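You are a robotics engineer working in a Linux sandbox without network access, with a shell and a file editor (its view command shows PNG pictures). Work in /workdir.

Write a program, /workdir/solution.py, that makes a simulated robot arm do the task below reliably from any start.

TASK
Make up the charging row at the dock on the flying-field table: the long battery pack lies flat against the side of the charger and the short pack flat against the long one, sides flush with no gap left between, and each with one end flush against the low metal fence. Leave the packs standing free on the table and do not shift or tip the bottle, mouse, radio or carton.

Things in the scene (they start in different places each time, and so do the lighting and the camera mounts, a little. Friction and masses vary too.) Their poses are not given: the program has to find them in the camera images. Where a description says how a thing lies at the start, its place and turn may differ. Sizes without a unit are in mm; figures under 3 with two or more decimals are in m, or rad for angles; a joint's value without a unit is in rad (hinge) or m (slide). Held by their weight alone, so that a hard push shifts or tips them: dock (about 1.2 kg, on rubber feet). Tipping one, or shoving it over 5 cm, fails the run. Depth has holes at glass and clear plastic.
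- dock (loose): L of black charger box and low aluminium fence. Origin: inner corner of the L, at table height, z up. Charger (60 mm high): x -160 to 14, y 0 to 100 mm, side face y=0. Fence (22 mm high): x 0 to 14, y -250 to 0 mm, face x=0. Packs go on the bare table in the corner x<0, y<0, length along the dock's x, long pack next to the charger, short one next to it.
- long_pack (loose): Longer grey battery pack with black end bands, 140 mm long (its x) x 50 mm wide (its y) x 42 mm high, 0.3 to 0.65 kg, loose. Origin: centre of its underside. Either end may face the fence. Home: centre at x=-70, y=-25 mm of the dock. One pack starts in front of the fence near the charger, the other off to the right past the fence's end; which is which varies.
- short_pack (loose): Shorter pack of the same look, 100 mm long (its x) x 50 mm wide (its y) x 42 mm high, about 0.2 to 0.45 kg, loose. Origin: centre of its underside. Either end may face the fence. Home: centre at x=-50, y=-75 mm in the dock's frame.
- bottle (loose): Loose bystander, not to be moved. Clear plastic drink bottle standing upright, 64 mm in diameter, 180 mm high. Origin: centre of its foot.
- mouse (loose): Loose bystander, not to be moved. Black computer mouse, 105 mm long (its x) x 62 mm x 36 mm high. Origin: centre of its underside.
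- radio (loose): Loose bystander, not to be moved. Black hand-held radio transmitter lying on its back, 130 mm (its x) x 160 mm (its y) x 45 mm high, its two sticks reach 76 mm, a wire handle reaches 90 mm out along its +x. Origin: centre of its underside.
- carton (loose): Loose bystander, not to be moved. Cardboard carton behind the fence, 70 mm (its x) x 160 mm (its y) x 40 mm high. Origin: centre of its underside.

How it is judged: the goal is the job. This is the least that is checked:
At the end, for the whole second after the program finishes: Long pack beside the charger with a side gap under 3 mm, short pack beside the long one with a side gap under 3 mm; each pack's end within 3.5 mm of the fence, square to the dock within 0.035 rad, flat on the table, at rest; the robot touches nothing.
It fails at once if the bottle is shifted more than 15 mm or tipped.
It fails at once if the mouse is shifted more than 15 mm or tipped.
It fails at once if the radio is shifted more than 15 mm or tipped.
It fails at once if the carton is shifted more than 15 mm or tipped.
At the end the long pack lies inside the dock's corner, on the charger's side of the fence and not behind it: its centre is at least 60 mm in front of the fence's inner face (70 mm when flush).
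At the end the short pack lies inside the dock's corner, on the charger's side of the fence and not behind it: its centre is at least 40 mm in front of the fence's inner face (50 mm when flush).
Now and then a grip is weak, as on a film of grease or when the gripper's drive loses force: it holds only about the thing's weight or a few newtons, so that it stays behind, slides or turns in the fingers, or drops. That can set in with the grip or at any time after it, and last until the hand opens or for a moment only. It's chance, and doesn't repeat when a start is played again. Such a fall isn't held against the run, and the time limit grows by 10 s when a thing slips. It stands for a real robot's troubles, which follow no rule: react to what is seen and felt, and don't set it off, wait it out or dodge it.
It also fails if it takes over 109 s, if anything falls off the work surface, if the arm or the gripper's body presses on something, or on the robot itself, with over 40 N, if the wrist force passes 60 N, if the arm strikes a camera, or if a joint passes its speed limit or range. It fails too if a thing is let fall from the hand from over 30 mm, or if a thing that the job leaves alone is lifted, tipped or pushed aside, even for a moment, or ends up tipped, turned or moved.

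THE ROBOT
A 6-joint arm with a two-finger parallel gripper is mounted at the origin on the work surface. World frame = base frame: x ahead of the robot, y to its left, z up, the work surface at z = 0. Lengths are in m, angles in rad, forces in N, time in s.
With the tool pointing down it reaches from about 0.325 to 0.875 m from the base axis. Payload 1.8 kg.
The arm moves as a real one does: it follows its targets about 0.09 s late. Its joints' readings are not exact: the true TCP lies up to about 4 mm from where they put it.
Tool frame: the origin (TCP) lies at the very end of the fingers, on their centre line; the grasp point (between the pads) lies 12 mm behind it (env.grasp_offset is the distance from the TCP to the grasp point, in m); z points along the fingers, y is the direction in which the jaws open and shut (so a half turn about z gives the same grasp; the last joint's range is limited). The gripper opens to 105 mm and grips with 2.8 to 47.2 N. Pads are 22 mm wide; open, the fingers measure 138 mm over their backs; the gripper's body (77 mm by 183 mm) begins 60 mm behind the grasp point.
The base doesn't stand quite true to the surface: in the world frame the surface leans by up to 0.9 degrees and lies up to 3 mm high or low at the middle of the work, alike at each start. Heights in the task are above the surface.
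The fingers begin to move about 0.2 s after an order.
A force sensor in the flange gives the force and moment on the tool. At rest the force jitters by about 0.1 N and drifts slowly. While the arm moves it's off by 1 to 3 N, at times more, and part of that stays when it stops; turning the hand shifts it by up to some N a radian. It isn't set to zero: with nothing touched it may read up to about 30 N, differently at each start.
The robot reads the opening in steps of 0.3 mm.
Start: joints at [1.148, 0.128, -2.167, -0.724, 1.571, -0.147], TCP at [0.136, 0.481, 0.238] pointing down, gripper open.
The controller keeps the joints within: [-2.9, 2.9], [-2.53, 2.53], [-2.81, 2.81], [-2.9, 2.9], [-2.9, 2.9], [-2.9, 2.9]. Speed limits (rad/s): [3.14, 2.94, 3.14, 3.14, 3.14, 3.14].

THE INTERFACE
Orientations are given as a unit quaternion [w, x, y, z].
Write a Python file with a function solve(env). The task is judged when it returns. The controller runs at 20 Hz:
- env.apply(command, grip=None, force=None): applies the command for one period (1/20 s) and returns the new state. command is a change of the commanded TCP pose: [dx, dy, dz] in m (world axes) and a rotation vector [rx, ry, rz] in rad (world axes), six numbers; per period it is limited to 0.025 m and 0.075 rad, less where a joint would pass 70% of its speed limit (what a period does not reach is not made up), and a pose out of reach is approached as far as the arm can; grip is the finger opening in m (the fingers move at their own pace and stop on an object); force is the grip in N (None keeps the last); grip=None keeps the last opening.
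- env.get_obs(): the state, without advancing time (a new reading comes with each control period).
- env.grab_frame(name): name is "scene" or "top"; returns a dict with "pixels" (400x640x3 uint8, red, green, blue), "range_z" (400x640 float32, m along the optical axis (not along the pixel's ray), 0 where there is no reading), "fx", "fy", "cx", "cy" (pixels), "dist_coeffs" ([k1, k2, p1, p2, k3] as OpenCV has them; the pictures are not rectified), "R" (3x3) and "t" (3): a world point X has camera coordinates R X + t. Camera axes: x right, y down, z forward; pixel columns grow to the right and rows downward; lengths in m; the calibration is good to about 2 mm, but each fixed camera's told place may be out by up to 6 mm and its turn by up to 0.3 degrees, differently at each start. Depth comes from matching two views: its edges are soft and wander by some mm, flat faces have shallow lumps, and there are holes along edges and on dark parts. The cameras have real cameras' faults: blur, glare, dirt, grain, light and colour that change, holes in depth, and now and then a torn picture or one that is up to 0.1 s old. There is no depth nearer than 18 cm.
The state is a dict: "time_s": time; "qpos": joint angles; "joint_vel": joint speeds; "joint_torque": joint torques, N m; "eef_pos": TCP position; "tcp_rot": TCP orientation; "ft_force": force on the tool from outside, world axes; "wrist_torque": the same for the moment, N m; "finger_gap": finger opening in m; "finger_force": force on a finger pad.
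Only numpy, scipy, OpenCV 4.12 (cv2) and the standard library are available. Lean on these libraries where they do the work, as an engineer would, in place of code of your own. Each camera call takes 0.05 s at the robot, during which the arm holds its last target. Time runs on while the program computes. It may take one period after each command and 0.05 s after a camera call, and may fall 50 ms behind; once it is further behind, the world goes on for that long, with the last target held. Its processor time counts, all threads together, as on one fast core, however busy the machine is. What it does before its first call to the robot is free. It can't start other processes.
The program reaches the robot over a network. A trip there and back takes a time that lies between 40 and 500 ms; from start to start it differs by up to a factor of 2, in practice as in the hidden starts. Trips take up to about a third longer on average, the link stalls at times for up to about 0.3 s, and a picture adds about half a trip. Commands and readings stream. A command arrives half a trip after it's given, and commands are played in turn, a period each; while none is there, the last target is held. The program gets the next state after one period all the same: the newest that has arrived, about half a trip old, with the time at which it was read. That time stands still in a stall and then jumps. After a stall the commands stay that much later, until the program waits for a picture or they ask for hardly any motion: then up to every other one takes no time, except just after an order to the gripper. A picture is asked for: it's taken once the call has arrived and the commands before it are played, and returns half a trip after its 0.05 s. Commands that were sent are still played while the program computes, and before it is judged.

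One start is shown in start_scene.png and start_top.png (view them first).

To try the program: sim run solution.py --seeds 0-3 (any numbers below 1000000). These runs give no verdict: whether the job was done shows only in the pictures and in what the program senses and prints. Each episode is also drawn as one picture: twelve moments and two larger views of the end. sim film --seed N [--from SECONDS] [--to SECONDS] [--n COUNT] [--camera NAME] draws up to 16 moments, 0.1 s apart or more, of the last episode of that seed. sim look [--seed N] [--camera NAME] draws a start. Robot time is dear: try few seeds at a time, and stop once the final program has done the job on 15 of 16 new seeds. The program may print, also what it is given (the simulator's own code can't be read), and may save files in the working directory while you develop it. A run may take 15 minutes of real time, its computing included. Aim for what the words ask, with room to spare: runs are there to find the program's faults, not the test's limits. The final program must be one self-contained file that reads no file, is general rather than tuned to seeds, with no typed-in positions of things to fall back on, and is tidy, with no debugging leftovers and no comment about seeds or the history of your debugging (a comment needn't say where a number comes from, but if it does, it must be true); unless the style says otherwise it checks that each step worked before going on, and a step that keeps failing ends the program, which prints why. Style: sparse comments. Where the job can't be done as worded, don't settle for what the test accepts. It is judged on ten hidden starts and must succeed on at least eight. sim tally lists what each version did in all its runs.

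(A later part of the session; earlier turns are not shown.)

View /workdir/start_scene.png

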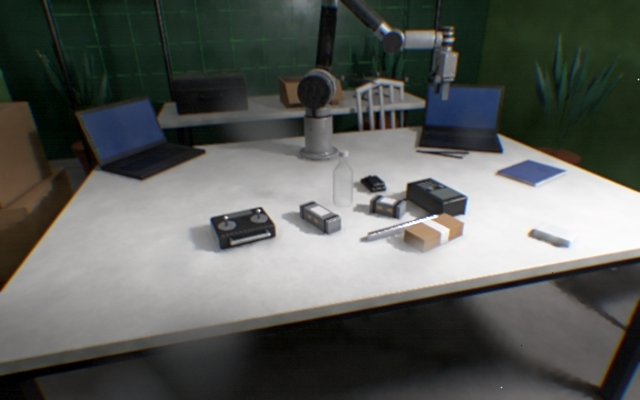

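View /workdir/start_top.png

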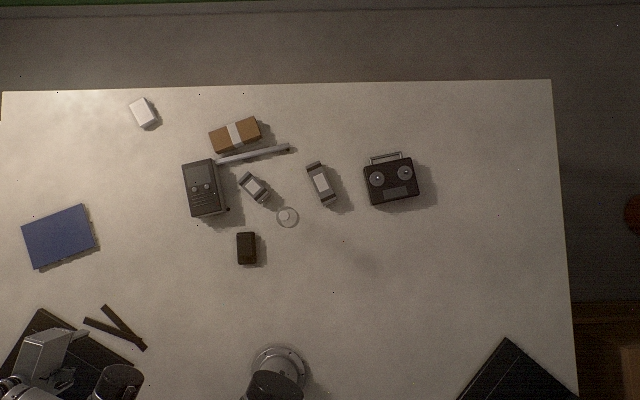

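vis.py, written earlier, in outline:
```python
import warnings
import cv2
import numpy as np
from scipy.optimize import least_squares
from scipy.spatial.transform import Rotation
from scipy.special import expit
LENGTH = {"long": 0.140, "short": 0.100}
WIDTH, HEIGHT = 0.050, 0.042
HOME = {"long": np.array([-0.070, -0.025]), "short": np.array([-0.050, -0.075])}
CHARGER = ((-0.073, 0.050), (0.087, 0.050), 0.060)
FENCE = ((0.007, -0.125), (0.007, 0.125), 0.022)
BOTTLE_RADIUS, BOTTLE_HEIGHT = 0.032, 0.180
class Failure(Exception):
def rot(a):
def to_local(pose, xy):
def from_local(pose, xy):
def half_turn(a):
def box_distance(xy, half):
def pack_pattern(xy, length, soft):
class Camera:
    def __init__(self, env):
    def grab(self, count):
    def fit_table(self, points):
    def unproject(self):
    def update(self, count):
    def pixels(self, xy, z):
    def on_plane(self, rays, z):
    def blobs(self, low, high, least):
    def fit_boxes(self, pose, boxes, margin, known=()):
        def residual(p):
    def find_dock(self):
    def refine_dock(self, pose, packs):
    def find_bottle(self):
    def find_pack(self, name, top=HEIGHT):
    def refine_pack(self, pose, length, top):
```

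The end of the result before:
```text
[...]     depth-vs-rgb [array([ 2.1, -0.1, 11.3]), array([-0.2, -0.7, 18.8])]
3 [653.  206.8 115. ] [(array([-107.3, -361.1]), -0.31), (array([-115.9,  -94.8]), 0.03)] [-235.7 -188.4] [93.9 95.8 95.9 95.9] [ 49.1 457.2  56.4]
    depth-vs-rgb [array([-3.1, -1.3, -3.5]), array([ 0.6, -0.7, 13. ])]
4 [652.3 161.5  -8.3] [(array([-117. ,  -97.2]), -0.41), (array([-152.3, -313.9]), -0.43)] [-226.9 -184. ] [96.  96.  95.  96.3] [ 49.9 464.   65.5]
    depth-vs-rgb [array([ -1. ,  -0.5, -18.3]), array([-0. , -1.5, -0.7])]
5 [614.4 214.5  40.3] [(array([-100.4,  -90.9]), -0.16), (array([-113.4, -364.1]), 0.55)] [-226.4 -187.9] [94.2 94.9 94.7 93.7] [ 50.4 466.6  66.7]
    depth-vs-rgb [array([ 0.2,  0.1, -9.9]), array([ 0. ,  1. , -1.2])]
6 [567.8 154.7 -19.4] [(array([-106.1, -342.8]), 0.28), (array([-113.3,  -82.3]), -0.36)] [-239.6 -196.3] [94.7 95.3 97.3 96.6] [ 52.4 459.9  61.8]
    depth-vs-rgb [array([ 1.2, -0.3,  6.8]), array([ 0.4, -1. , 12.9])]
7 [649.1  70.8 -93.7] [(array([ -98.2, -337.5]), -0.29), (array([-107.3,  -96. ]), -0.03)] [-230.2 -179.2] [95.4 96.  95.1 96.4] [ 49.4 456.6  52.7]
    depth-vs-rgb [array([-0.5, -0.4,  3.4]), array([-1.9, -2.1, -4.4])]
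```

```bash
cd /workdir; cat > exp_tail.py <<'E'

import pickle
class Arm:
    def __init__(s, env, cam):
        s.env=env; s.cam=cam; s.obs=env.get_obs(); s.log=[]; s.tag=''
        s.p=(s.obs['eef_pos']-cam.origin)@cam.axes
        s.R=Rotation.from_quat(np.roll(s.obs['tcp_rot'],-1)); m=s.R.as_matrix(); s.yaw=np.arctan2(m[1,0],m[0,0])
    def step(s,p=None,yaw=None,grip=None,force=None):
        p=s.p if p is None else np.array(p,float); yaw=s.yaw if yaw is None else yaw
        R=Rotation.from_matrix(s.cam.axes)*Rotation.from_euler('xz',[np.pi,yaw])
        s.obs=o=s.env.apply(np.r_[s.cam.axes@(p-s.p),(R*s.R.inv()).as_rotvec()],grip,force)
        s.p,s.yaw,s.R=p,yaw,R
        s.pos=(o['eef_pos']-s.cam.origin)@s.cam.axes; s.f=o['ft_force']@s.cam.axes
        s.log.append((s.tag,o['time_s'],s.p,s.pos,s.f,o['wrist_torque'],o['finger_gap'],o['finger_force'],o['qpos']))
    def move(s,p,yaw=None,v=.3):
        p0,y0=s.p,s.yaw; p=np.array(p); yaw=y0 if yaw is None else yaw; d=np.linalg.norm(p-p0)
        n=int(max(1.5*d/v,1.5*abs(yaw-y0)/1.2,np.sqrt(6*d/1.5))*20)+1
        for i in range(1,n+1):
            t=i/n; t=t*t*(3-2*t); s.step(p0+(p-p0)*t,y0+(yaw-y0)*t)
    def wait(s,t,**k):
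        for i in range(int(t*20)): s.step(**k); k={}
    def lin(s,d,v,fmax=99):
        d=np.array(d,float); n=int(np.linalg.norm(d)/v*20); f0=s.f; u=d/np.linalg.norm(d)
        for i in range(n):
            s.step(s.p+d/n)
            if -(s.f-f0)@u>fmax: break
def solve(env):
    cam=Camera(env); P={n:cam.find_pack(n) for n in LENGTH}; D=cam.refine_dock(cam.find_dock(),P); a=Arm(env,cam)
    np.set_printoptions(precision=1,suppress=True)
    def W(x,y,z): return np.r_[from_local(D,[x,y]),z]
    def U(x,y): return np.r_[rot(D[2])@[x,y],0]
    def look():
        a.tag='look'; a.move(np.r_[a.p[:2],.12]); a.move(W(-.1,.22,.22)); a.wait(.3); cam.update(4)
        Q={n:cam.find_pack(n) for n in LENGTH}; d=cam.refine_dock(D,Q); print(round(a.obs['time_s'],1),'dock moved',(d-D)*1e3,'long',to_local(d,Q['long'][:2])*1e3,(Q['long'][2]-d[2])*1e3)
    p=P['long']
    a.tag='go'; a.move(np.r_[p[:2],.22],p[2]); a.step(grip=.085); a.move(np.r_[p[:2],.014]); a.wait(.6)
    a.tag='close'; a.wait(1.5,grip=0,force=30); a.tag='lift'; a.move(a.p+[0,0,.015]); a.wait(1)
    a.tag='carry'; a.move(W(-.085,-.06,.029),D[2]); a.wait(1)
    a.tag='soft'; a.wait(.6,force=12)
    a.tag='down'; a.lin([0,0,-.019],.01,14); a.wait(1)
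    a.tag='open'; a.wait(1,grip=.062); a.move(a.p+[0,0,.05]); look()
    a.step(grip=0); a.move(W(-.085,-.118,.12)); a.move(W(-.085,-.118,.014)); a.wait(1)
    a.tag='pushy'; a.lin(U(0,.065),.008,8); a.wait(1); a.tag='back'; a.move(a.p-U(0,.012)); a.wait(.5); q=a.p.copy(); look()
    a.move(np.r_[q[:2],.12]); a.move(q); a.wait(1)
    a.tag='openpush'; a.wait(2,grip=.04,force=2.8); a.wait(1,force=4);a.wait(1,force=6); a.wait(1,grip=0); look()
    a.move(W(-.185,-.028,.12)); a.move(W(-.185,-.028,.014)); a.wait(1)
    a.tag='pushx'; a.lin(U(.05,0),.005,8); a.wait(1); a.tag='back'; a.move(a.p-U(.012,0)); a.wait(.5); look()
    pickle.dump((D,a.log),open('/workdir/log.pkl','wb'))
E
cat vis.py exp_tail.py > exp.py; sim run exp.py --seeds 5
cat > pl.py <<'E'
import pickle,numpy as np,sys
from vis import *
D,L=pickle.load(open('log.pkl','rb')); np.set_printoptions(precision=1,suppress=True,linewidth=200,sign=' ')
R=np.eye(3);R[:2,:2]=rot(D[2]);o=np.r_[D[:2],0]
for i,(tag,t,c,p,f,m,g,ff,q) in enumerate(L):
    if tag in sys.argv[2:] and i%int(sys.argv[1])==0: print(tag,'%.2f'%t,(c-o)@R*1e3,(p-o)@R*1e3,f@R,m@R*100,'%.1f %.1f'%(g*1e3,ff))
E
python3 pl.py 3 close lift carry soft down open
```

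```bash
cd /workdir; python3 pl.py 3 pushy back openpush pushx
```

```text
seed 5: ran (69.08 s, 2.96 s of it while the program computed)
  peaks (forces smoothed over 0.04 s; joint_speed as a share of its limit): {'wrist_N': 20.42, 'joint_speed': 0.31}
  printed:
    17.3 dock moved [ 0.1  0.4 -1.7] long [-81.2 -61.2] -5.96999406450149
    34.9 dock moved [ -0.9   9.2 -12.6] long [-75.9 -24.3] -12.379544373971953
    47.2 dock moved [ -0.5  16.1 -14.7] long [-76.1 -25.1] -1.128230102525142
    66.1 dock moved [18.4 18.2  4.7] long [-69.6 -24.6] 8.065017455886528
seed 5 drawn, picture: /workdir/pics/film_9_5.png
1 run
close 6.66 [-117.2  -97.1   14. ] [-117.2  -96.6   14.4] [ 7.2 -8.7 -1.2] [-61.  -43.4 -21. ] 84.9 0.0
close 6.81 [-117.2  -97.1   14. ] [-117.   -96.6   14.8] [ 6.8 -8.6 -0.9] [-58.5 -43.2 -20.6] 84.9 0.0
close 6.97 [-117.2  -97.1   14. ] [-117.   -96.5   14.8] [ 6.3 -8.5 -1.3] [-57.1 -40.4 -19.2] 79.8 0.0
close 7.12 [-117.2  -97.1   14. ] [-116.9  -96.5   14.9] [ 6.2 -8.6 -1.4] [-58.9 -39.9 -18.6] 53.3 0.0
close 7.26 [-117.2  -97.1   14. ] [-116.9  -96.5   14.9] [ 6.4 -8.7 -2.2] [-65.5 -38.6 -18. ] 50.0 30.0
close 7.41 [-117.2  -97.1   14. ] [-116.9  -96.5   14.9] [ 6.3 -8.6 -2. ] [-63.9 -39.7 -17.8] 50.0 30.0
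close 7.57 [-117.2  -97.1   14. ] [-116.9  -96.5   14.9] [ 6.3 -8.7 -1.8] [-63.5 -38.7 -19.8] 50.0 30.0
close 7.72 [-117.2  -97.1   14. ] [-116.9  -96.5   14.9] [ 6.1 -8.5 -2.3] [-65.1 -39.4 -19. ] 50.0 30.0
close 7.87 [-117.2  -97.1   14. ] [-116.9  -96.5   14.9] [ 6.5 -8.5 -2. ] [-62.8 -39.4 -17.7] 50.0 30.0
close 8.00 [-117.2  -97.1   14. ] [-116.9  -96.5   14.9] [ 6.4 -8.5 -1.9] [-64.3 -38.6 -19.4] 50.0 30.0
lift 8.16 [-117.2  -97.1   19.3] [-116.9  -96.5   14.9] [ 6.3 -8.5 -2.1] [-64.9 -38.8 -19. ] 50.0 30.0
lift 8.30 [-117.2  -97.1   29. ] [-116.8  -96.5   15.3] [ 6.1 -8.1 -5.3] [-58.7 -33.9 -19.4] 50.0 30.0
lift 8.47 [-117.2  -97.1   29. ] [-113.2  -96.6   27.5] [ 7.2 -7.6 -4.2] [-53.2 -40.7 -21.9] 50.0 30.0
lift 8.61 [-117.2  -97.1   29. ] [-111.3  -96.6   35.9] [ 6.8 -7.7 -3.1] [-56.5 -41.1 -19.3] 50.0 30.0
lift 8.77 [-117.2  -97.1   29. ] [-114.   -96.6   34.2] [ 6.8 -7.8 -4.2] [-56.2 -38.  -18.5] 50.0 30.0
lift 8.92 [-117.2  -97.1   29. ] [-114.9  -96.6   33.2] [ 6.5 -8.3 -4.1] [-57.  -39.4 -19.5] 50.0 30.0
lift 9.05 [-117.2  -97.1   29. ] [-116.   -96.6   31.3] [ 6.3 -7.7 -3.8] [-50.1 -38.5 -20.8] 50.0 30.0
lift 9.21 [-117.2  -97.1   29. ] [-116.7  -96.6   30.2] [ 6.9 -7.6 -3.6] [-51.5 -44.5 -21.5] 50.0 30.0
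carry 9.28 [-116.4  -96.3   29. ] [-116.9  -96.6   30. ] [ 6.9 -7.8 -3.4] [-49.4 -44.3 -21.7] 50.0 30.0
carry 9.52 [-107.5  -86.    29. ] [-116.9  -96.6   29.9] [ 6.8 -7.9 -3.2] [-50.  -43.4 -21.3] 50.0 30.0
carry 9.67 [-94.7 -71.2  29. ] [-118.5  -96.4   27.8] [ 5.9 -9.6 -4.2] [-66.5 -30.1 -19.4] 50.0 30.0
carry 9.82 [-85.7 -60.9  29. ] [-108.8  -87.3   27.1] [ 4.9 -8.4 -4.2] [-55.  -38.8 -11.9] 50.0 30.0
carry 9.97 [-85. -60.  29.] [-96.2 -73.1  27. ] [ 5.3 -6.7 -4.5] [-45.3 -42.5  -4.4] 50.0 30.0
carry 10.12 [-85. -60.  29.] [-89.6 -65.1  26.8] [ 6.6 -6.  -4.6] [-42.7 -44.7  -6.7] 50.0 30.0
carry 10.27 [-85. -60.  29.] [-87.4 -62.9  27.9] [ 5.4 -6.9 -5.1] [-48.4 -39.1  -3. ] 50.0 30.0
carry 10.42 [-85. -60.  29.] [-86.1 -61.   28.7] [ 5.8 -6.3 -4.4] [-45.8 -38.7  -3.5] 50.0 30.0
carry 10.56 [-85. -60.  29.] [-85.5 -60.1  29.1] [ 5.6 -6.4 -4.4] [-44.3 -37.6  -4.6] 50.0 30.0
carry 10.72 [-85. -60.  29.] [-85.2 -59.6  29.3] [ 5.9 -6.8 -4.3] [-47.1 -41.1  -2.4] 50.0 30.0
carry 10.85 [-85. -60.  29.] [-85.1 -59.5  29.4] [ 5.7 -6.5 -3.7] [-42.7 -38.1  -4.4] 50.0 30.0
soft 11.01 [-85. -60.  29.] [-85.  -59.5  29.5] [ 5.7 -6.8 -4.2] [-44.8 -37.   -4.3] 50.0 30.0
soft 11.15 [-85. -60.  29.] [-85.  -59.5  29.5] [ 5.6 -6.7 -4.3] [-45.5 -38.7  -3.9] 50.0 12.0
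soft 11.32 [-85. -60.  29.] [-85.  -59.5  29.5] [ 6.7 -5.9 -3.9] [-42.1 -42.8  -6.4] 50.0 12.0
soft 11.47 [-85. -60.  29.] [-85.  -59.5  29.5] [ 6.3 -5.9 -3.7] [-44.  -43.8  -7.2] 50.0 12.0
down 11.62 [-85.  -60.   27.5] [-85.  -59.5  29.4] [ 6.2 -6.  -4.1] [-42.3 -39.9  -6. ] 50.0 12.0
down 11.77 [-85. -60.  26.] [-85.  -59.5  29.4] [ 5.5 -5.8 -4.4] [-43.8 -37.1  -4.2] 50.0 12.0
down 11.91 [-85.  -60.   24.5] [-85.4 -59.5  28.5] [ 6.1 -7.  -4.2] [-44.8 -42.9  -5.2] 50.0 12.0
down 12.06 [-85. -60.  23.] [-85.  -59.5  26.5] [ 6.2 -6.2 -4.2] [-44.7 -41.7  -5.4] 50.0 12.0
down 12.21 [-85.  -60.   21.5] [-84.9 -59.5  24.6] [ 6.3 -6.4 -3.7] [-41.6 -39.   -5.2] 50.0 12.0
down 12.37 [-85. -60.  20.] [-84.5 -59.4  23.4] [ 5.3 -6.7 -0.2] [-43.6 -10.7  -2.8] 50.0 12.0
down 12.51 [-85.  -60.   18.5] [-83.2 -59.3  23.4] [ 2.8 -6.6  8.2] [-50.   22.6  -5.3] 50.0 12.0
down 12.66 [-85. -60.  18.] [-81.8 -59.2  23.3] [ 1.8 -7.3 15.1] [-55.   41.6  -2.5] 50.0 12.0
down 12.80 [-85. -60.  18.] [-80.7 -59.2  23.2] [ 0.7 -6.7 19.9] [-51.6  49.1  -3. ] 50.0 12.0
down 12.97 [-85. -60.  18.] [-80.6 -59.2  23.2] [ 0.4 -6.5 19.4] [-50.   48.2  -2.8] 50.0 12.0
down 13.12 [-85. -60.  18.] [-80.6 -59.2  23.2] [ 0.4 -6.6 19.3] [-50.5  50.3  -3.4] 50.0 12.0
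down 13.27 [-85. -60.  18.] [-80.6 -59.2  23.2] [ 0.4 -6.5 19.3] [-49.8  48.8  -3.7] 50.0 12.0
down 13.39 [-85. -60.  18.] [-80.6 -59.2  23.2] [ 0.4 -7.  19.4] [-51.6  50.7  -4.1] 50.0 12.0
down 13.56 [-85. -60.  18.] [-80.6 -59.2  23.2] [ 0.6 -6.5 19.4] [-50.1  47.9  -3.5] 50.0 12.0
open 13.72 [-85. -60.  18.] [-80.6 -59.2  23.2] [ 0.5 -6.7 19.3] [-48.9  48.1  -2.5] 50.0 12.0
open 13.87 [-85. -60.  18.] [-80.6 -59.2  23.2] [ 0.7 -6.5 19.2] [-50.3  48.7  -2.4] 50.0 12.0
open 14.01 [-85. -60.  18.] [-81.5 -59.2  21.8] [ 5.  -6.  -1.2] [-39.1 -28.8  -5.7] 58.7 0.0
open 14.16 [-85. -60.  18.] [-81.8 -59.2  20.9] [ 5.6 -6.6 -0.7] [-46.2 -35.7  -5.1] 62.0 0.0
open 14.31 [-85. -60.  18.] [-82.7 -59.3  20.1] [ 6.3 -6.4 -1.1] [-44.3 -40.1  -7. ] 62.0 0.0
open 14.47 [-85. -60.  18.] [-83.  -59.3  19.7] [ 5.9 -6.7 -1.3] [-45.4 -37.9  -5.1] 62.0 0.0
open 14.62 [-85.  -60.   19.7] [-83.2 -59.3  19.6] [ 5.6 -6.3 -1. ] [-43.2 -37.1  -5.6] 62.0 0.0
open 14.77 [-85.  -60.   38.9] [-83.3 -59.3  19.5] [ 5.4 -6.5 -0.4] [-43.4 -34.6  -3.4] 62.0 0.0
open 14.91 [-85.  -60.   61.7] [-88.5 -59.6  18.9] [ 5.5 -7.2 -3.1] [-49.8 -39.4  -3.9] 62.0 0.0
```

```text
pushy 22.52 [ -85.  -117.6   14. ] [ -84.8 -117.2   14.9] [ 5.6 -6.3 -1.6] [-42.5 -37.5  -4.4] 0.6 0.0
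pushy 22.66 [ -85.  -116.4   14. ] [ -84.7 -117.2   14.9] [ 5.4 -6.1 -1.4] [-43.4 -35.3  -3.5] 0.6 0.0
pushy 22.80 [ -85.  -115.2   14. ] [ -84.6 -117.2   15. ] [ 5.4 -6.  -1.1] [-39.7 -35.6  -5.6] 0.6 0.0
pushy 22.97 [ -85. -114.   14.] [ -84.4 -117.2   15.1] [ 5.3 -6.  -1.3] [-41.6 -35.   -2.6] 0.6 0.0
pushy 23.11 [ -85.  -112.8   14. ] [ -84.2 -117.2   15.2] [ 5.8 -6.3 -2. ] [-44.8 -36.2  -6.7] 0.6 0.0
pushy 23.25 [ -85.  -111.6   14. ] [ -84.  -117.    15.3] [ 5.4 -6.7 -1. ] [-44.9 -37.9  -3.8] 0.6 0.0
pushy 23.42 [ -85.  -110.4   14. ] [ -84.1 -113.8   15.4] [ 5.8 -6.7 -0.9] [-46.9 -37.3  -4.4] 0.6 0.0
pushy 23.56 [ -85.  -109.2   14. ] [ -84.1 -111.4   15.6] [ 5.2 -6.7 -1.6] [-46.9 -37.5  -4.3] 0.6 0.0
pushy 23.72 [ -85. -108.   14.] [ -84.1 -109.7   15.7] [ 4.8 -7.3 -1.3] [-47.9 -34.2  -0.4] 0.6 0.0
pushy 23.87 [ -85.  -106.8   14. ] [ -84.  -108.4   15.8] [ 5.5 -7.7 -1.3] [-53.  -36.1  -0.5] 0.6 0.0
pushy 24.02 [ -85.  -105.6   14. ] [ -84.3 -107.1   15.5] [ 5.5 -7.4 -0.9] [-47.  -36.6  -3.7] 0.6 0.0
pushy 24.16 [ -85.  -104.4   14. ] [ -84.4 -106.    15.5] [ 5.1 -7.8 -1.1] [-50.4 -32.2  -0.1] 0.6 0.0
pushy 24.31 [ -85.  -103.2   14. ] [ -84.5 -104.8   15.5] [ 5.8 -7.2 -1.2] [-50.4 -34.9  -1.5] 0.6 0.0
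pushy 24.46 [ -85. -102.   14.] [ -84.5 -103.6   15.5] [ 5.5 -6.5 -1.3] [-44.6 -35.3  -3.6] 0.6 0.0
pushy 24.59 [ -85.  -100.7   14. ] [ -84.5 -102.5   15.5] [ 5.4 -7.2 -1.8] [-51.7 -36.   -1. ] 0.6 0.0
pushy 24.75 [-85.  -99.5  14. ] [ -84.4 -101.2   15.6] [ 5.7 -7.1 -1.5] [-49.8 -36.   -3.1] 0.6 0.0
pushy 24.91 [-85.  -98.3  14. ] [ -84.4 -100.    15.6] [ 6.3 -7.7 -1.9] [-61.2 -40.7  -4.1] 0.6 0.3
pushy 25.06 [-85.  -97.1  14. ] [-84.4 -98.8  15.6] [ 6.  -7.  -2.1] [-55.2 -39.3  -6. ] 0.6 0.3
pushy 25.21 [-85.  -95.9  14. ] [-84.4 -97.6  15.7] [ 6.4 -8.1 -1.7] [-59.4 -41.6  -4.5] 0.6 0.3
pushy 25.36 [-85.  -94.7  14. ] [-84.4 -96.5  15.8] [ 6.1 -7.  -1.6] [-54.9 -37.6  -3.3] 0.6 0.3
pushy 25.52 [-85.  -93.5  14. ] [-84.3 -95.2  15.8] [ 5.4 -7.2 -1.6] [-55.8 -34.2  -2.7] 0.6 0.3
pushy 25.66 [-85.  -92.3  14. ] [-84.3 -94.1  15.9] [ 5.8 -7.2 -1.1] [-56.3 -36.9  -2.7] 0.6 0.3
pushy 25.82 [-85.  -91.1  14. ] [-84.4 -92.8  15.5] [ 5.2 -7.8 -0.4] [-60.7 -37.6  -1.6] 0.6 0.4
pushy 25.97 [-85.  -89.9  14. ] [-84.6 -91.6  15. ] [ 6.1 -7.7 -0.2] [-56.7 -40.2  -4.4] 0.6 0.4
pushy 26.12 [-85.  -88.7  14. ] [-84.8 -90.4  14.8] [ 6.  -7.8 -0.2] [-58.3 -40.   -5.2] 0.6 0.4
pushy 26.25 [-85.  -87.5  14. ] [-84.9 -89.3  14.8] [ 5.8 -7.6 -0.7] [-56.7 -41.5  -4.3] 0.6 0.3
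pushy 26.42 [-85.  -86.3  14. ] [-84.9 -87.9  14.9] [ 6.7 -7.1 -1.9] [-54.4 -41.7  -5.5] 0.6 0.3
pushy 26.57 [-85.  -85.1  14. ] [-84.8 -86.7  15. ] [ 6.4 -7.  -1.2] [-52.5 -40.4  -4.8] 0.6 0.3
pushy 26.72 [-85.  -83.9  14. ] [-84.7 -85.5  15.1] [ 5.8 -7.4 -1.2] [-52.9 -35.5  -4. ] 0.6 0.3
pushy 26.84 [-85.  -82.7  14. ] [-84.7 -84.5  15.2] [ 5.5 -7.  -1.1] [-53.3 -32.8  -4.5] 0.6 0.3
pushy 27.00 [-85.  -81.5  14. ] [-84.7 -83.3  14.7] [ 6.1 -7.5 -0.3] [-57.  -38.5  -4.6] 0.6 0.4
pushy 27.17 [-85.  -80.3  14. ] [-84.9 -82.   14.6] [ 6.2 -7.7 -0.8] [-57.1 -43.   -4.7] 0.6 0.4
pushy 27.31 [-85.  -79.1  14. ] [-84.9 -80.9  14.6] [ 5.6 -7.5 -0.8] [-60.8 -36.2  -1.9] 0.6 0.3
pushy 27.47 [-85.  -77.9  14. ] [-85.  -79.6  14.6] [ 5.9 -7.5 -1.4] [-56.6 -37.5  -3.9] 0.6 0.3
pushy 27.62 [-85.  -76.7  14. ] [-84.9 -78.4  14.7] [ 5.5 -8.1 -1.5] [-58.  -35.   -2.9] 0.6 0.3
pushy 27.75 [-85.  -75.5  14. ] [-84.8 -77.3  14.8] [ 5.6 -7.7 -1.3] [-57.1 -37.4  -2.2] 0.6 0.3
pushy 27.92 [-85.  -74.3  14. ] [-84.8 -76.   14.9] [ 5.8 -7.4 -2.2] [-59.7 -37.5  -2.8] 0.6 0.3
pushy 28.05 [-85.  -73.1  14. ] [-84.7 -74.9  15. ] [ 5.3 -7.1 -1. ] [-57.2 -32.8  -2.1] 0.6 0.3
pushy 28.21 [-85.  -71.9  14. ] [-84.5 -73.7  15.2] [ 6.2 -8.  -2.1] [-70.8 -53.   -4. ] 0.6 0.6
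pushy 28.36 [-85.  -70.7  14. ] [-84.2 -72.6  15.4] [ 7.8 -8.7 -1. ] [-81.6 -68.6  -5.8] 0.6 1.0
pushy 28.51 [-85.  -69.5  14. ] [-84.4 -71.4  15.3] [ 6.7 -8.8 -0.8] [-74.1 -58.4  -3.2] 0.6 0.9
pushy 28.67 [-85.  -68.2  14. ] [-84.4 -70.   15.3] [ 6.4 -8.4 -0.1] [-77.1 -59.1  -3.7] 0.6 1.0
pushy 28.82 [-85. -67.  14.] [-84.6 -69.   14.9] [  5.8 -11.6   2. ] [-118.1  -42.7   -0.3] 0.6 2.3
pushy 28.97 [-85.  -65.8  14. ] [-84.7 -67.9  14.8] [  5.7 -11.8   2.6] [-121.6  -39.2    2.1] 0.6 2.5
pushy 29.12 [-85.  -64.6  14. ] [-84.7 -66.6  14.8] [  5.9 -11.6   1.9] [-122.   -36.6    1.4] 0.6 2.5
pushy 29.27 [-85.  -63.4  14. ] [-84.8 -65.3  14.9] [  6.1 -11.4   2.1] [-117.9  -36.2   -1.7] 0.6 2.4
pushy 29.41 [-85.  -62.2  14. ] [-84.9 -64.1  14.9] [  5.4 -11.8   1.2] [-122.1  -32.7    2.2] 0.6 2.4
pushy 29.56 [-85. -61.  14.] [-84.9 -62.8  14.9] [  5.4 -11.6   0.7] [-119.9  -34.     1.5] 0.6 2.3
pushy 29.72 [-85.  -59.8  14. ] [-84.8 -61.5  15. ] [  5.  -11.7   0.3] [-119.9  -32.     4.3] 0.6 2.2
pushy 29.87 [-85.  -58.6  14. ] [-84.7 -60.3  14.9] [  5.2 -11.7   0.5] [-117.7  -40.     2.5] 0.6 2.2
pushy 30.02 [-85.  -57.4  14. ] [-84.6 -59.1  14.9] [  6.3 -11.8   1.5] [-116.9  -43.5   -1. ] 0.6 2.3
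pushy 30.17 [-85.  -56.2  14. ] [-84.7 -57.9  14.9] [  7.  -11.5   1.3] [-112.7  -52.7   -3. ] 0.6 2.2
pushy 30.30 [-85. -55.  14.] [-84.7 -56.8  14.9] [ 7.6 -9.8  0.6] [-94.4 -63.5  -4.1] 0.6 1.7
pushy 30.46 [-85.  -53.8  14. ] [-85.2 -55.1  14.6] [ 6.3 -7.  -0.3] [-53.3 -41.3  -6.5] 0.6 0.4
pushy 30.62 [-85. -53.  14.] [-85.5 -53.9  14.6] [ 6.3 -7.5  0. ] [-56.1 -39.5  -4.3] 0.6 0.4
pushy 30.76 [-85. -53.  14.] [-84.9 -52.9  14.9] [ 5.4 -6.8 -1.8] [-55.4 -31.3  -4.6] 0.6 0.3
pushy 30.91 [-85. -53.  14.] [-84.9 -52.7  14.9] [  4.7 -11.4  -1.1] [-121.1  -19.8   -3.4] 0.6 2.2
pushy 31.06 [-85. -53.  14.] [-84.9 -52.7  14.8] [  5.  -11.2   3.2] [-116.1  -31.8   -6.7] 0.6 2.4
pushy 31.20 [-85. -53.  14.] [-84.7 -52.6  14.7] [  4.  -10.5   2.3] [-102.   -12.5   -3.4] 0.6 2.0
pushy 31.36 [-85. -53.  14.] [-84.7 -52.6  14.7] [  3.8 -10.5   2.1] [-102.    -8.5   -5. ] 0.6 2.0
pushy 31.49 [-85. -53.  14.] [-84.7 -52.6  14.7] [  3.7 -10.5   2.3] [-103.3   -9.7   -2.6] 0.6 2.0
back 31.64 [-85.  -57.2  14. ] [-84.7 -52.6  14.7] [  4.  -10.7   2.5] [-103.6   -8.6   -3.7] 0.6 2.0
back 31.82 [-85. -65.  14.] [-84.7 -52.6  14.7] [  3.9 -10.6   2.4] [-103.6   -8.8   -2.2] 0.6 2.0
back 31.96 [-85. -65.  14.] [-84.3 -54.8  14.6] [ 7.1 -6.1 -0.9] [-39.8 -38.9  -5.6] 0.6 0.0
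back 32.10 [-85. -65.  14.] [-83.4 -60.8  14.6] [ 5.8 -7.1 -1.3] [-44.1 -41.   -5.8] 0.6 0.0
back 32.25 [-85. -65.  14.] [-84.6 -62.8  14. ] [ 6.4 -5.8 -1.1] [-40.8 -38.6  -7.8] 0.6 0.0
openpush 39.83 [-85. -65.  14.] [-84.8 -64.7  14.8] [ 5.2 -6.7 -1.2] [-45.3 -35.2  -3.7] 0.6 0.0
openpush 39.98 [-85. -65.  14.] [-84.7 -64.7  14.9] [ 5.  -6.8 -1.1] [-44.5 -33.7  -0.7] 0.6 0.0
openpush 40.13 [-85. -65.  14.] [-84.6 -64.7  15. ] [ 5.3 -6.6 -1.2] [-45.7 -34.7  -3. ] 10.8 0.0
openpush 40.29 [-85. -65.  14.] [-84.5 -65.3  15. ] [  5.2 -12.1  -0.6] [-131.2  -31.3   -4.5] 31.9 2.7
openpush 40.43 [-85. -65.  14.] [-84.5 -65.4  15. ] [  5.  -11.5  -0.6] [-121.5  -29.4   -4.6] 39.4 2.3
openpush 40.58 [-85. -65.  14.] [-84.5 -65.4  15. ] [  5.3 -11.3  -0.8] [-116.   -34.2   -4.6] 40.0 2.2
openpush 40.74 [-85. -65.  14.] [-84.5 -65.4  15. ] [  5.2 -11.3  -0.8] [-117.8  -32.3   -3.8] 40.0 2.2
openpush 40.88 [-85. -65.  14.] [-84.5 -65.4  15. ] [  5.6 -11.4  -0.6] [-117.6  -31.9   -4.1] 40.0 2.2
openpush 41.03 [-85. -65.  14.] [-84.5 -65.4  15. ] [  5.3 -11.3  -0.4] [-117.2  -34.2   -5. ] 40.0 2.2
openpush 41.18 [-85. -65.  14.] [-84.5 -65.4  15. ] [  5.5 -11.5  -0.4] [-118.4  -32.8   -3.2] 40.0 2.2
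openpush 41.34 [-85. -65.  14.] [-84.5 -65.4  15. ] [  5.2 -11.4  -0.4] [-117.9  -31.7   -3.8] 40.0 2.2
openpush 41.49 [-85. -65.  14.] [-84.5 -65.4  15. ] [  5.  -11.   -0.6] [-118.7  -31.9   -3.2] 40.0 2.2
openpush 41.64 [-85. -65.  14.] [-84.5 -65.4  15. ] [  5.6 -10.9  -0.5] [-118.5  -34.1   -4.2] 40.0 2.2
openpush 41.79 [-85. -65.  14.] [-84.5 -65.4  15. ] [  5.4 -10.9  -0.5] [-117.1  -32.6   -5.3] 40.0 2.2
openpush 41.93 [-85. -65.  14.] [-84.5 -65.4  15. ] [  5.3 -11.3  -0.5] [-118.8  -34.3   -4.7] 40.0 2.2
openpush 42.09 [-85. -65.  14.] [-84.5 -65.4  15. ] [  5.3 -11.2  -0.9] [-117.4  -32.4   -5.8] 40.0 2.2
openpush 42.24 [-85. -65.  14.] [-84.5 -65.4  15. ] [  5.3 -11.2  -0.7] [-117.9  -33.8   -5. ] 40.0 2.2
openpush 42.38 [-85. -65.  14.] [-84.5 -65.4  15. ] [  5.4 -11.5  -0.6] [-119.4  -32.3   -5.5] 40.0 2.2
openpush 42.54 [-85. -65.  14.] [-84.5 -65.4  15. ] [  5.2 -11.3  -0.7] [-118.   -31.4   -5.8] 40.0 2.2
openpush 42.69 [-85. -65.  14.] [-84.5 -65.4  15. ] [  5.2 -11.2  -0.5] [-118.2  -30.9   -5. ] 40.0 2.2
openpush 42.84 [-85. -65.  14.] [-84.5 -65.4  15. ] [  5.1 -11.   -0.5] [-117.1  -31.9   -4.9] 40.0 2.2
openpush 42.98 [-85. -65.  14.] [-84.5 -65.4  15. ] [  5.2 -11.   -0.7] [-118.1  -32.7   -5.1] 40.0 2.2
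openpush 43.13 [-85. -65.  14.] [-84.5 -65.4  15. ] [  5.4 -11.1  -0.6] [-118.1  -32.2   -5.1] 40.0 2.2
openpush 43.29 [-85. -65.  14.] [-84.5 -65.4  15. ] [  5.2 -11.5  -0.4] [-117.6  -31.2   -5.8] 40.0 2.2
openpush 43.44 [-85. -65.  14.] [-84.5 -65.4  15. ] [  5.4 -11.1  -0.7] [-117.   -31.8   -4.9] 40.0 2.2
openpush 43.58 [-85. -65.  14.] [-84.5 -65.4  15. ] [  5.1 -11.   -0.6] [-119.2  -32.4   -3.8] 40.0 2.2
openpush 43.74 [-85. -65.  14.] [-84.5 -65.4  15. ] [  5.4 -11.5  -0.7] [-118.1  -33.    -4.6] 40.0 2.2
openpush 43.88 [-85. -65.  14.] [-84.5 -65.4  15. ] [  4.9 -11.   -0.6] [-117.6  -32.7   -6.3] 40.0 2.2
openpush 44.03 [-85. -65.  14.] [-84.5 -65.4  15. ] [  5.1 -11.1  -0.6] [-118.9  -31.5   -6. ] 40.0 2.2
openpush 44.17 [-85. -65.  14.] [-84.5 -65.2  15. ] [ 5.6 -7.  -1.2] [-45.7 -37.5  -1.9] 23.8 0.0
openpush 44.34 [-85. -65.  14.] [-84.5 -65.2  15. ] [ 5.8 -7.3 -1. ] [-47.7 -37.7  -6.5] 1.2 0.0
openpush 44.48 [-85. -65.  14.] [-84.5 -65.2  15. ] [ 5.6 -7.2 -0.9] [-47.5 -38.   -2.9] 0.6 0.0
openpush 44.62 [-85. -65.  14.] [-84.5 -65.2  15. ] [ 5.9 -7.  -0.9] [-48.2 -37.5  -1.7] 0.6 0.0
pushx 52.05 [-184.5  -28.    14. ] [-184.8  -27.5   14.9] [ 5.2 -6.1 -0.9] [-40.9 -33.   -4.1] 0.6 0.0
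pushx 52.20 [-183.7  -28.    14. ] [-184.6  -27.4   14.9] [ 5.1 -6.2 -1.2] [-42.3 -33.6  -2.6] 0.6 0.0
pushx 52.35 [-183.  -28.   14.] [-183.4  -27.3   15.4] [ 5.2 -6.8 -1.7] [-47.4 -35.3  -2.2] 0.6 0.0
pushx 52.51 [-182.2  -28.    14. ] [-182.1  -27.1   16. ] [ 5.3 -7.4 -1.5] [-52.2 -35.1  -0.7] 0.6 0.0
pushx 52.66 [-181.5  -28.    14. ] [-181.4  -27.    15.9] [ 4.8 -6.8 -1.4] [-46.8 -32.4  -2.4] 0.6 0.0
pushx 52.81 [-180.7  -28.    14. ] [-181.1  -27.6   15.4] [ 4.6 -6.8 -0.5] [-47.5 -32.1  -1.3] 0.6 0.0
pushx 52.95 [-180.  -28.   14.] [-180.6  -27.7   15.1] [ 4.9 -6.8 -1.2] [-47.3 -30.9  -1.1] 0.6 0.0
pushx 53.10 [-179.2  -28.    14. ] [-180.   -27.7   15. ] [ 5.2 -6.6 -1.1] [-46.2 -34.4  -3.2] 0.6 0.0
pushx 53.26 [-178.5  -28.    14. ] [-179.3  -27.6   15. ] [ 5.2 -6.6 -0.4] [-41.9 -32.2  -3.8] 0.6 0.0
pushx 53.41 [-177.7  -28.    14. ] [-178.6  -27.5   14.9] [ 5.8 -6.4 -0.7] [-43.  -37.   -3.9] 0.6 0.0
pushx 53.55 [-177.  -28.   14.] [-177.9  -27.4   14.9] [ 5.3 -7.  -0.2] [-42.6 -34.5  -3. ] 0.6 0.0
pushx 53.71 [-176.2  -28.    14. ] [-177.2  -27.3   14.9] [ 5.2 -6.3 -0.7] [-40.3 -32.7  -1.3] 0.6 0.0
pushx 53.85 [-175.5  -28.    14. ] [-176.5  -27.2   14.9] [ 4.8 -6.4  0.2] [-41.5 -29.5  -2.2] 0.6 0.0
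pushx 54.00 [-174.7  -28.    14. ] [-175.8  -27.3   14.9] [ 5.  -6.9 -0.3] [-42.9 -30.6  -0.1] 0.6 0.0
pushx 54.00 [-174.  -28.   14.] [-175.8  -27.3   14.9] [ 5.  -6.9 -0.3] [-42.9 -30.6  -0.1] 0.6 0.0
pushx 54.31 [-173.2  -28.    14. ] [-174.6  -27.8   14.9] [ 5.2 -5.9 -0.4] [-40.5 -31.   -4.1] 0.6 0.0
pushx 54.46 [-172.5  -28.    14. ] [-174.8  -27.8   14.8] [ 5.  -6.3  0.1] [-40.  -30.4  -0.5] 0.6 0.0
pushx 54.61 [-171.7  -28.    14. ] [-173.6  -27.6   14.9] [ 5.5 -6.8 -0.8] [-44.  -33.7  -3.4] 0.6 0.0
pushx 54.75 [-171.  -28.   14.] [-173.   -27.6   14.8] [ 5.1 -6.6 -1.6] [-44.5 -35.1  -3.6] 0.6 0.0
pushx 54.84 [-170.2  -28.    14. ] [-172.6  -27.5   14.8] [ 5.2 -6.1 -1. ] [-42.6 -35.   -4.2] 0.6 0.0
pushx 55.06 [-169.5  -28.    14. ] [-171.7  -27.4   14.8] [ 5.2 -6.4 -1. ] [-45.6 -32.7  -2. ] 0.6 0.0
pushx 55.21 [-168.7  -28.    14. ] [-171.   -27.3   14.7] [ 5.6 -7.1 -1.1] [-46.8 -34.3  -2. ] 0.6 0.0
pushx 55.33 [-168.  -28.   14.] [-170.4  -27.2   14.7] [ 5.8 -6.6 -1.7] [-46.3 -39.7  -2.4] 0.6 0.0
pushx 55.51 [-167.2  -28.    14. ] [-169.2  -27.    15.3] [ 5.5 -6.8 -0.6] [-45.  -32.   -1.4] 0.6 0.0
pushx 55.64 [-166.5  -28.    14. ] [-168.4  -27.4   15.3] [ 5.3 -7.1 -0.6] [-43.5 -34.5  -2.2] 0.6 0.0
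pushx 55.79 [-165.7  -28.    14. ] [-167.6  -27.7   15.3] [ 5.2 -6.8 -1.3] [-45.3 -32.7  -0.5] 0.6 0.0
pushx 55.96 [-165.  -28.   14.] [-166.8  -27.6   15.3] [ 4.7 -6.4 -0.6] [-41.2 -31.5  -2.2] 0.6 0.0
pushx 56.11 [-164.2  -28.    14. ] [-166.1  -27.5   15.3] [ 5.5 -6.9 -1.2] [-46.6 -35.1  -4.6] 0.6 0.0
pushx 56.26 [-163.5  -28.    14. ] [-165.3  -27.4   15.3] [ 4.9 -7.1 -1.3] [-47.8 -31.3  -0.9] 0.6 0.0
pushx 56.38 [-162.7  -28.    14. ] [-164.8  -27.4   15.3] [ 5.4 -6.7 -0.6] [-41.2 -34.5  -3. ] 0.6 0.0
pushx 56.56 [-162.  -28.   14.] [-163.9  -27.2   15.3] [ 5.2 -6.7 -0.7] [-44.6 -33.3  -1.3] 0.6 0.0
pushx 56.71 [-161.2  -28.    14. ] [-163.2  -27.1   15.3] [ 5.2 -6.9 -0.9] [-47.2 -33.9  -1.8] 0.6 0.0
pushx 56.86 [-160.5  -28.    14. ] [-162.4  -27.5   15.3] [ 5.  -7.3 -0.9] [-49.1 -34.3  -1.4] 0.6 0.0
pushx 57.01 [-159.7  -28.    14. ] [-161.5  -27.8   15.3] [ 5.8 -6.3 -0.8] [-40.9 -35.8  -3.9] 0.6 0.0
pushx 57.14 [-159.  -28.   14.] [-160.9  -27.7   15.3] [ 5.1 -6.  -1.3] [-39.9 -32.1  -3.7] 0.6 0.0
pushx 57.31 [-158.2  -28.    14. ] [-160.2  -27.6   15.2] [ 4.3 -7.1 -0.9] [-54.8 -20.5  -1.4] 0.6 0.4
pushx 57.45 [-157.5  -28.    14. ] [-159.5  -27.6   15.2] [ 4.6 -7.3 -1.1] [-56.1 -21.9  -1.9] 0.6 0.4
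pushx 57.59 [-156.7  -28.    14. ] [-158.8  -27.5   15.2] [ 4.5 -7.  -1.1] [-50.5 -19.7  -3.2] 0.6 0.3
pushx 57.76 [-156.  -28.   14.] [-157.9  -27.3   15.3] [ 4.5 -6.7 -1.1] [-53.8 -21.7  -4.2] 0.6 0.3
pushx 57.90 [-155.2  -28.    14. ] [-157.2  -27.2   15.3] [ 5.  -7.1 -1.4] [-55.3 -19.8  -3.7] 0.6 0.3
pushx 58.06 [-154.5  -28.    14. ] [-156.4  -27.1   15.4] [ 4.  -7.1 -1.5] [-58.5 -17.4  -1.7] 0.6 0.3
pushx 58.19 [-153.7  -28.    14. ] [-155.6  -27.4   15.4] [ 4.8 -6.5 -1.7] [-43.  -26.9  -2.7] 0.6 0.2
pushx 58.34 [-153.  -28.   14.] [-154.8  -27.8   15.4] [ 2.7 -6.  -0.1] [-44.5  12.7   0.4] 0.6 1.3
pushx 58.51 [-152.2  -28.    14. ] [-154.3  -27.6   15.4] [ 0.8 -6.5  1.9] [-38.8  43.9   1.9] 0.6 2.2
pushx 58.64 [-151.5  -28.    14. ] [-153.5  -27.6   15.4] [ 0.9 -7.1  1.2] [-43.7  42.3   2.2] 0.6 2.1
pushx 58.81 [-150.7  -28.    14. ] [-152.7  -27.5   15.4] [ 0.6 -6.5  0.8] [-48.4  45.    4.9] 0.6 2.1
pushx 58.95 [-150.  -28.   14.] [-151.8  -27.3   15.3] [ 0.2 -7.8  4. ] [-53.4  52.6   1.8] 0.6 2.4
pushx 59.10 [-149.2  -28.    14. ] [-151.5  -27.3   14.8] [ 0.2 -7.1  3.5] [-49.3  51.4   4.8] 0.6 2.4
pushx 59.25 [-148.5  -28.    14. ] [-150.8  -27.2   14.8] [ 1.  -7.2  3.4] [-51.3  47.7   0.2] 0.6 2.3
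pushx 59.41 [-147.7  -28.    14. ] [-150.   -27.2   14.8] [ 0.8 -6.5  2.1] [-34.8  44.4   3.8] 0.6 2.2
pushx 59.56 [-147.  -28.   14.] [-149.1  -27.7   14.8] [ 1.  -6.1  0.8] [-33.5  38.9   1.4] 0.6 2.0
pushx 59.70 [-146.3  -28.    14. ] [-148.4  -27.7   14.8] [ 1.1 -6.1  0.6] [-38.5  39.6   1.7] 0.6 1.9
pushx 59.85 [-145.5  -28.    14. ] [-147.7  -27.6   14.9] [ 1.1 -5.5 -1.1] [-34.8  36.7   1.7] 0.6 1.8
pushx 60.01 [-144.8  -28.    14. ] [-147.   -27.5   14.8] [ 0.9 -5.9  0.2] [-46.6  44.   -1. ] 0.6 2.1
pushx 60.16 [-144.  -28.   14.] [-146.   -27.4   14.8] [ 0.9 -7.2  2.1] [-49.2  43.6  -1.4] 0.6 2.2
pushx 60.31 [-143.3  -28.    14. ] [-145.3  -27.3   14.8] [ 0.1 -7.8  3. ] [-52.   52.9   3.4] 0.6 2.3
pushx 60.45 [-142.5  -28.    14. ] [-144.7  -27.2   14.8] [-0.3 -7.6  2. ] [-54.2  50.4   4.9] 0.6 2.3
pushx 60.61 [-141.8  -28.    14. ] [-143.9  -27.3   14.8] [ 0.4 -5.8  0.5] [-37.7  40.2   5.9] 0.6 2.0
pushx 60.71 [-141.  -28.   14.] [-143.3  -27.7   14.8] [ 1.1 -6.  -0.2] [-40.   35.6   2.1] 0.6 2.0
pushx 60.90 [-140.3  -28.    14. ] [-142.4  -27.7   14.8] [ 1.1 -6.5 -0.6] [-40.5  35.8   1.8] 0.6 1.9
pushx 61.06 [-139.5  -28.    14. ] [-141.7  -27.6   14.9] [ 0.7 -6.8 -1.7] [-43.6  36.9   3.6] 0.6 1.8
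pushx 61.19 [-138.8  -28.    14. ] [-141.   -27.6   14.9] [ 1.6 -7.  -1.9] [-50.8  35.8   1.5] 0.6 1.8
pushx 61.36 [-138.  -28.   14.] [-140.1  -27.5   15. ] [ 1.5 -7.5 -2.1] [-58.2  38.1   1.6] 0.6 1.8
pushx 61.49 [-137.3  -28.    14. ] [-139.5  -27.4   14.8] [ 0.  -7.3  0. ] [-62.   47.1   2.9] 0.6 2.3
pushx 61.63 [-136.5  -28.    14. ] [-138.6  -27.3   14.8] [ 1.  -7.5  0.1] [-56.9  41.1   1.4] 0.6 2.0
pushx 61.80 [-135.8  -28.    14. ] [-137.9  -27.2   14.8] [ 0.6 -7.7 -0.1] [-58.3  43.    2.5] 0.6 2.1
pushx 61.96 [-135.  -28.   14.] [-137.   -27.7   14.8] [ 1.6 -6.2 -1.3] [-38.4  33.3   3.1] 0.6 1.8
pushx 62.10 [-135.  -28.   14.] [-136.3  -27.8   14.8] [ 1.3 -6.5 -2.3] [-42.2  32.3   2.4] 0.6 1.8
pushx 62.24 [-135.  -28.   14.] [-135.7  -27.7   14.9] [ 1.5 -5.6 -3. ] [-39.5  31.7   0.9] 0.6 1.8
pushx 62.40 [-135.  -28.   14.] [-134.8  -27.6   15. ] [ 1.4 -6.1 -2.5] [-46.8  33.    1.1] 0.6 1.8
pushx 62.55 [-135.  -28.   14.] [-134.7  -27.6   15.1] [ 1.3 -6.4 -2.4] [-47.5  36.6   4. ] 0.6 1.8
pushx 62.70 [-135.  -28.   14.] [-134.7  -27.6   15.1] [ 1.3 -6.2 -2.5] [-48.6  36.2   2.3] 0.6 1.8
pushx 62.83 [-135.  -28.   14.] [-134.7  -27.6   15. ] [ 1.9 -6.7 -2.4] [-49.9  27.9   0.8] 0.6 1.6
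back 63.01 [-136.2  -28.    14. ] [-134.7  -27.6   14.7] [ 1.4 -7.1  0.6] [-48.8  36.2   1.1] 0.6 2.0
back 63.16 [-145.8  -28.    14. ] [-134.7  -27.6   14.7] [ 1.2 -6.9  0.7] [-49.9  35.6   1.6] 0.6 2.0
back 63.31 [-147.  -28.   14.] [-137.2  -27.9   15. ] [ 6.  -5.9 -0.5] [-39.6 -37.5  -3.3] 0.6 0.0
back 63.45 [-147.  -28.   14.] [-145.3  -29.    13.6] [ 5.8 -6.2 -1.2] [-43.5 -33.5  -4. ] 0.6 0.0
back 63.59 [-147.  -28.   14.] [-146.2  -29.1   13.6] [ 6.  -6.5 -0.6] [-42.3 -37.3  -6.3] 0.6 0.0
```

View /workdir/pics/film_9_5.png

```bash
cd /workdir; python3 - <<'E'
import pickle,numpy as np
from vis import *
D,L=pickle.load(open('log.pkl','rb')); np.set_printoptions(precision=2,suppress=True,linewidth=200)
print(np.array([l[7] for l in L if l[0]=='pushx'])[90:150])
print(np.array([l[7] for l in L if l[0]=='pushy'])[35:80])
print(max(l[7] for l in L if l[0]=='go'))
for l in [l for l in L if l[0]=='go'][::3]: print(round(l[1],2),l[2]*1e3,l[3]*1e3,l[4])
class E:
    def __init__(s,fr): s.fr=[f for f in fr if f['name']=='top']; s.i=0
    def grab_frame(s,n): s.i+=1; return s.fr[s.i%len(s.fr)]
for k in range(8):
    o,fr=pickle.load(open(f'data/c{k}.pkl','rb')); c=Camera(E(fr)); d=c.refine_dock(c.find_dock(),{})
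    xy=to_local(d,c.on_plane(c.rays,.06).reshape(-1,2)); g=c.gray.ravel()
    m=box_distance(xy-(-.038,.05),(.046,.045))<0
    for kx in(-.075,):
      for ky in(.03,.07): m&=np.hypot(*(xy-(kx,ky)).T)>.012
    def res(p):
        q=xy[m]-p[:2]; b=np.c_[expit((p[2]-abs(q[:,0]))/.001)*expit((p[3]-abs(q[:,1]))/.001),q,np.ones(len(q))]
        return b@np.linalg.lstsq(b,g[m],rcond=None)[0]-g[m]
    r=least_squares(res,[-.034,.05,.03,.037],loss='soft_l1',f_scale=5); print(k,r.x*1e3,1-r.fun.var()/g[m].var())
E
```

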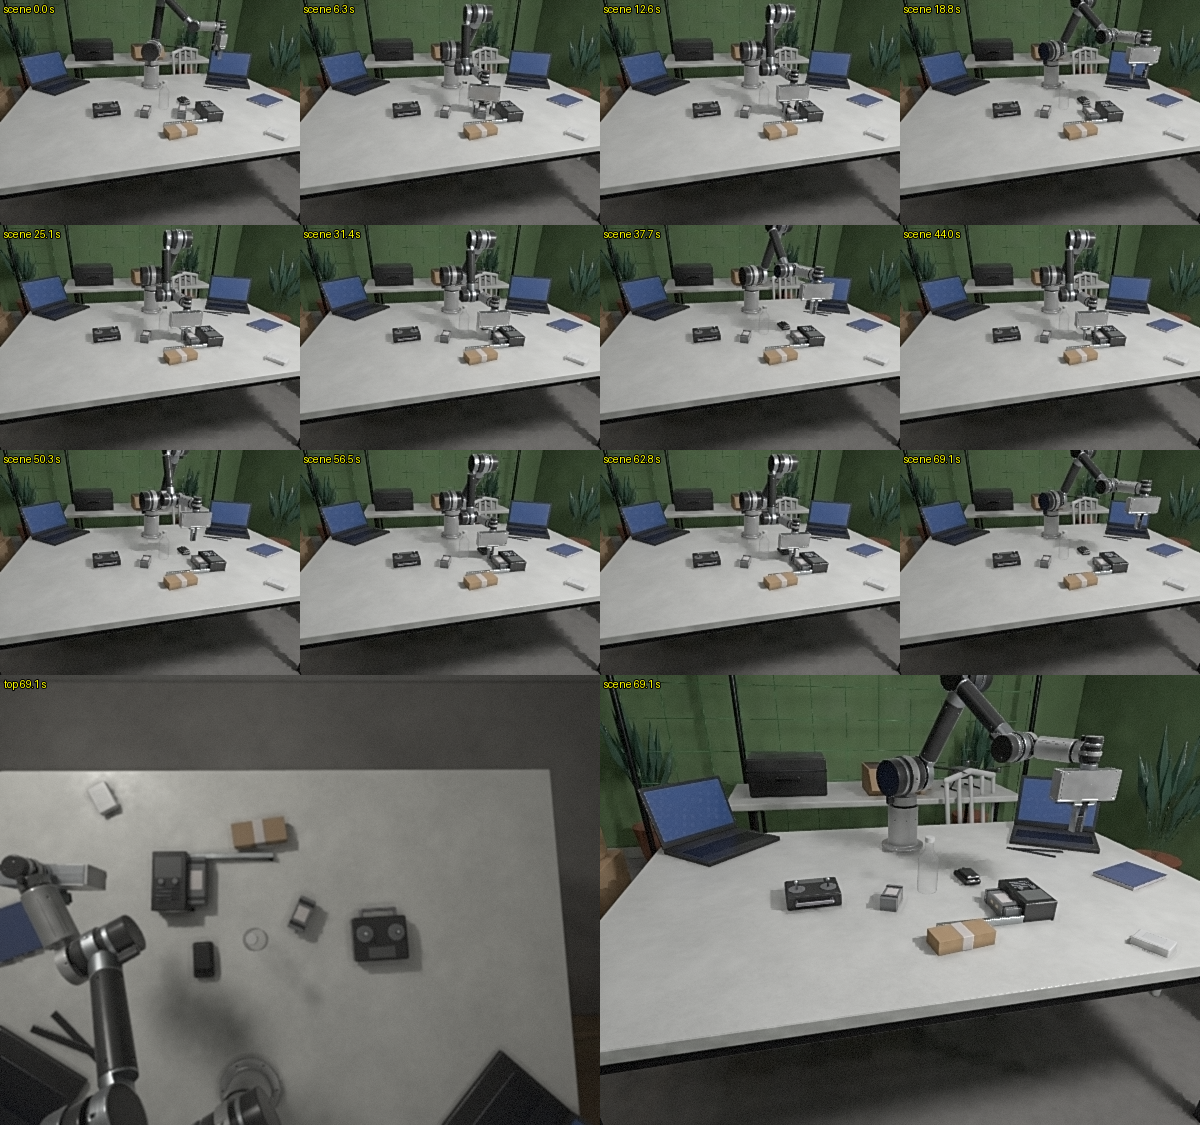

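```text
[0.   0.   0.   0.   0.   0.   0.   0.   0.   0.   0.   0.   0.   0.   0.47 0.44 0.38 0.37 0.38 0.36 0.34 0.34 0.32 0.35 0.34 0.33 0.33 0.35 0.33 0.36 0.35 0.35 0.34 0.27 0.24 0.25 0.26 1.3  2.26
 2.26 2.21 2.17 2.15 2.13 2.09 2.08 2.1  2.34 2.43 2.4  2.11 2.39 2.41 2.34 2.34 2.31 2.29 2.27 2.18 2.03]
[0.   0.   0.   0.   0.   0.   0.   0.   0.   0.   0.   0.   0.   0.33 0.26 0.26 0.25 0.25 0.25 0.25 0.29 0.26 0.25 0.25 0.25 0.25 0.25 0.25 0.25 0.25 0.37 0.37 0.37 0.37 0.37 0.36 0.34 0.37 0.35
 0.33 0.31 0.29 0.27 0.25 0.25]
0.0
1.98 [139.45 478.28 252.26] [139.1  478.64 252.28] [ 0.52 -4.9  -1.17]
2.16 [144.48 473.01 251.84] [139.1  478.63 252.28] [ 0.67 -4.5  -1.21]
2.32 [154.99 462.03 250.99] [141.63 477.48 252.26] [ 0.95 -4.37 -0.46]
2.45 [170.31 446.01 249.74] [145.37 470.96 250.53] [ 0.1  -4.97 -0.33]
2.6 [189.78 425.64 248.15] [159.06 457.43 250.89] [ 2.13 -4.78 -0.27]
2.76 [212.76 401.61 246.27] [177.24 439.17 250.17] [ 1.37 -4.8  -1.37]
2.91 [238.59 374.61 244.16] [198.17 417.35 248.52] [ 2.04 -4.61 -1.22]
3.06 [266.6  345.31 241.87] [222.29 392.2  246.75] [ 2.7  -5.16 -1.1 ]
3.22 [296.14 314.42 239.46] [250.57 362.72 244.64] [ 4.73 -4.82  0.93]
3.37 [326.56 282.61 236.98] [279.37 332.68 242.47] [ 3.34 -3.16  0.33]
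3.52 [357.2  250.57 234.47] [309.44 301.26 240.24] [ 3.53 -4.13 -1.35]
3.65 [387.4  218.99 232.01] [336.81 272.77 240.67] [ 3.9  -2.74 -2.72]
3.82 [416.5  188.55 229.63] [366.85 235.38 235.15] [ 4.52 -6.13 -3.02]
3.96 [443.86 159.95 227.4 ] [391.67 208.66 232.25] [ 5.33 -5.38 -0.43]
4.12 [468.81 133.86 225.36] [421.41 177.93 230.31] [ 4.63 -4.89 -0.77]
4.27 [490.69 110.97 223.57] [447.95 150.02 227.99] [ 5.73 -5.6  -0.84]
4.42 [508.85  91.98 222.09] [472.21 124.94 226.33] [ 7.12 -5.99 -0.54]
4.55 [522.64  77.56 220.96] [491.59 105.71 225.58] [ 4.41 -8.38 -1.09]
4.72 [531.4   68.41 220.25] [513.39  86.47 224.71] [ 6.13 -6.9  -0.83]
4.87 [534.46  65.2  220.  ] [525.94  73.93 221.84] [ 4.67 -7.18 -1.52]
5.02 [534.46  65.2  214.75] [533.1   66.89 220.88] [ 6.74 -6.86 -1.37]
5.17 [534.46  65.2  190.53] [534.61  65.51 220.67] [ 6.28 -7.66 -0.55]
5.32 [534.46  65.2  153.09] [538.8   65.53 215.26] [ 6.89 -8.11  0.84]
5.45 [534.46  65.2  109.65] [539.28  65.72 190.32] [ 6.56 -7.75 -2.54]
5.61 [534.46  65.2   67.41] [539.35  66.04 147.54] [ 6.84 -7.58 -2.08]
5.77 [534.46  65.2   33.57] [539.03  66.41  99.69] [ 6.   -7.42  0.23]
5.92 [534.46  65.2   15.36] [537.5   66.42  56.99] [ 5.37 -8.26  0.56]
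6.07 [534.46  65.2   14.  ] [531.63  66.04  23.18] [ 6.26 -9.37 -1.24]
6.22 [534.46  65.2   14.  ] [530.92  65.99  10.43] [ 5.95 -8.23 -1.54]
6.36 [534.46  65.2   14.  ] [532.79  65.88  11.8 ] [ 6.27 -7.91 -0.73]
6.51 [534.46  65.2   14.  ] [533.58  65.78  12.99] [ 7.32 -8.   -1.42]
0 [-33.62  54.34  30.3   37.86] 0.9041187799131358
1 [-34.02  53.97  30.04  37.99] 0.9027288599810686
2 [-34.75  54.07  30.14  37.26] 0.6172634068694396
3 [-34.08  53.85  30.05  37.86] 0.9054688500486967
4 [-34.57  53.39  30.01  37.29] 0.9675493450828744
5 [-33.73  52.73  30.49  37.77] 0.8985229723167274
6 [-34.56  53.1   30.06  37.66] 0.8523209413769379
7 [-35.27  54.72  30.28  37.74] 0.9645479455359145
```

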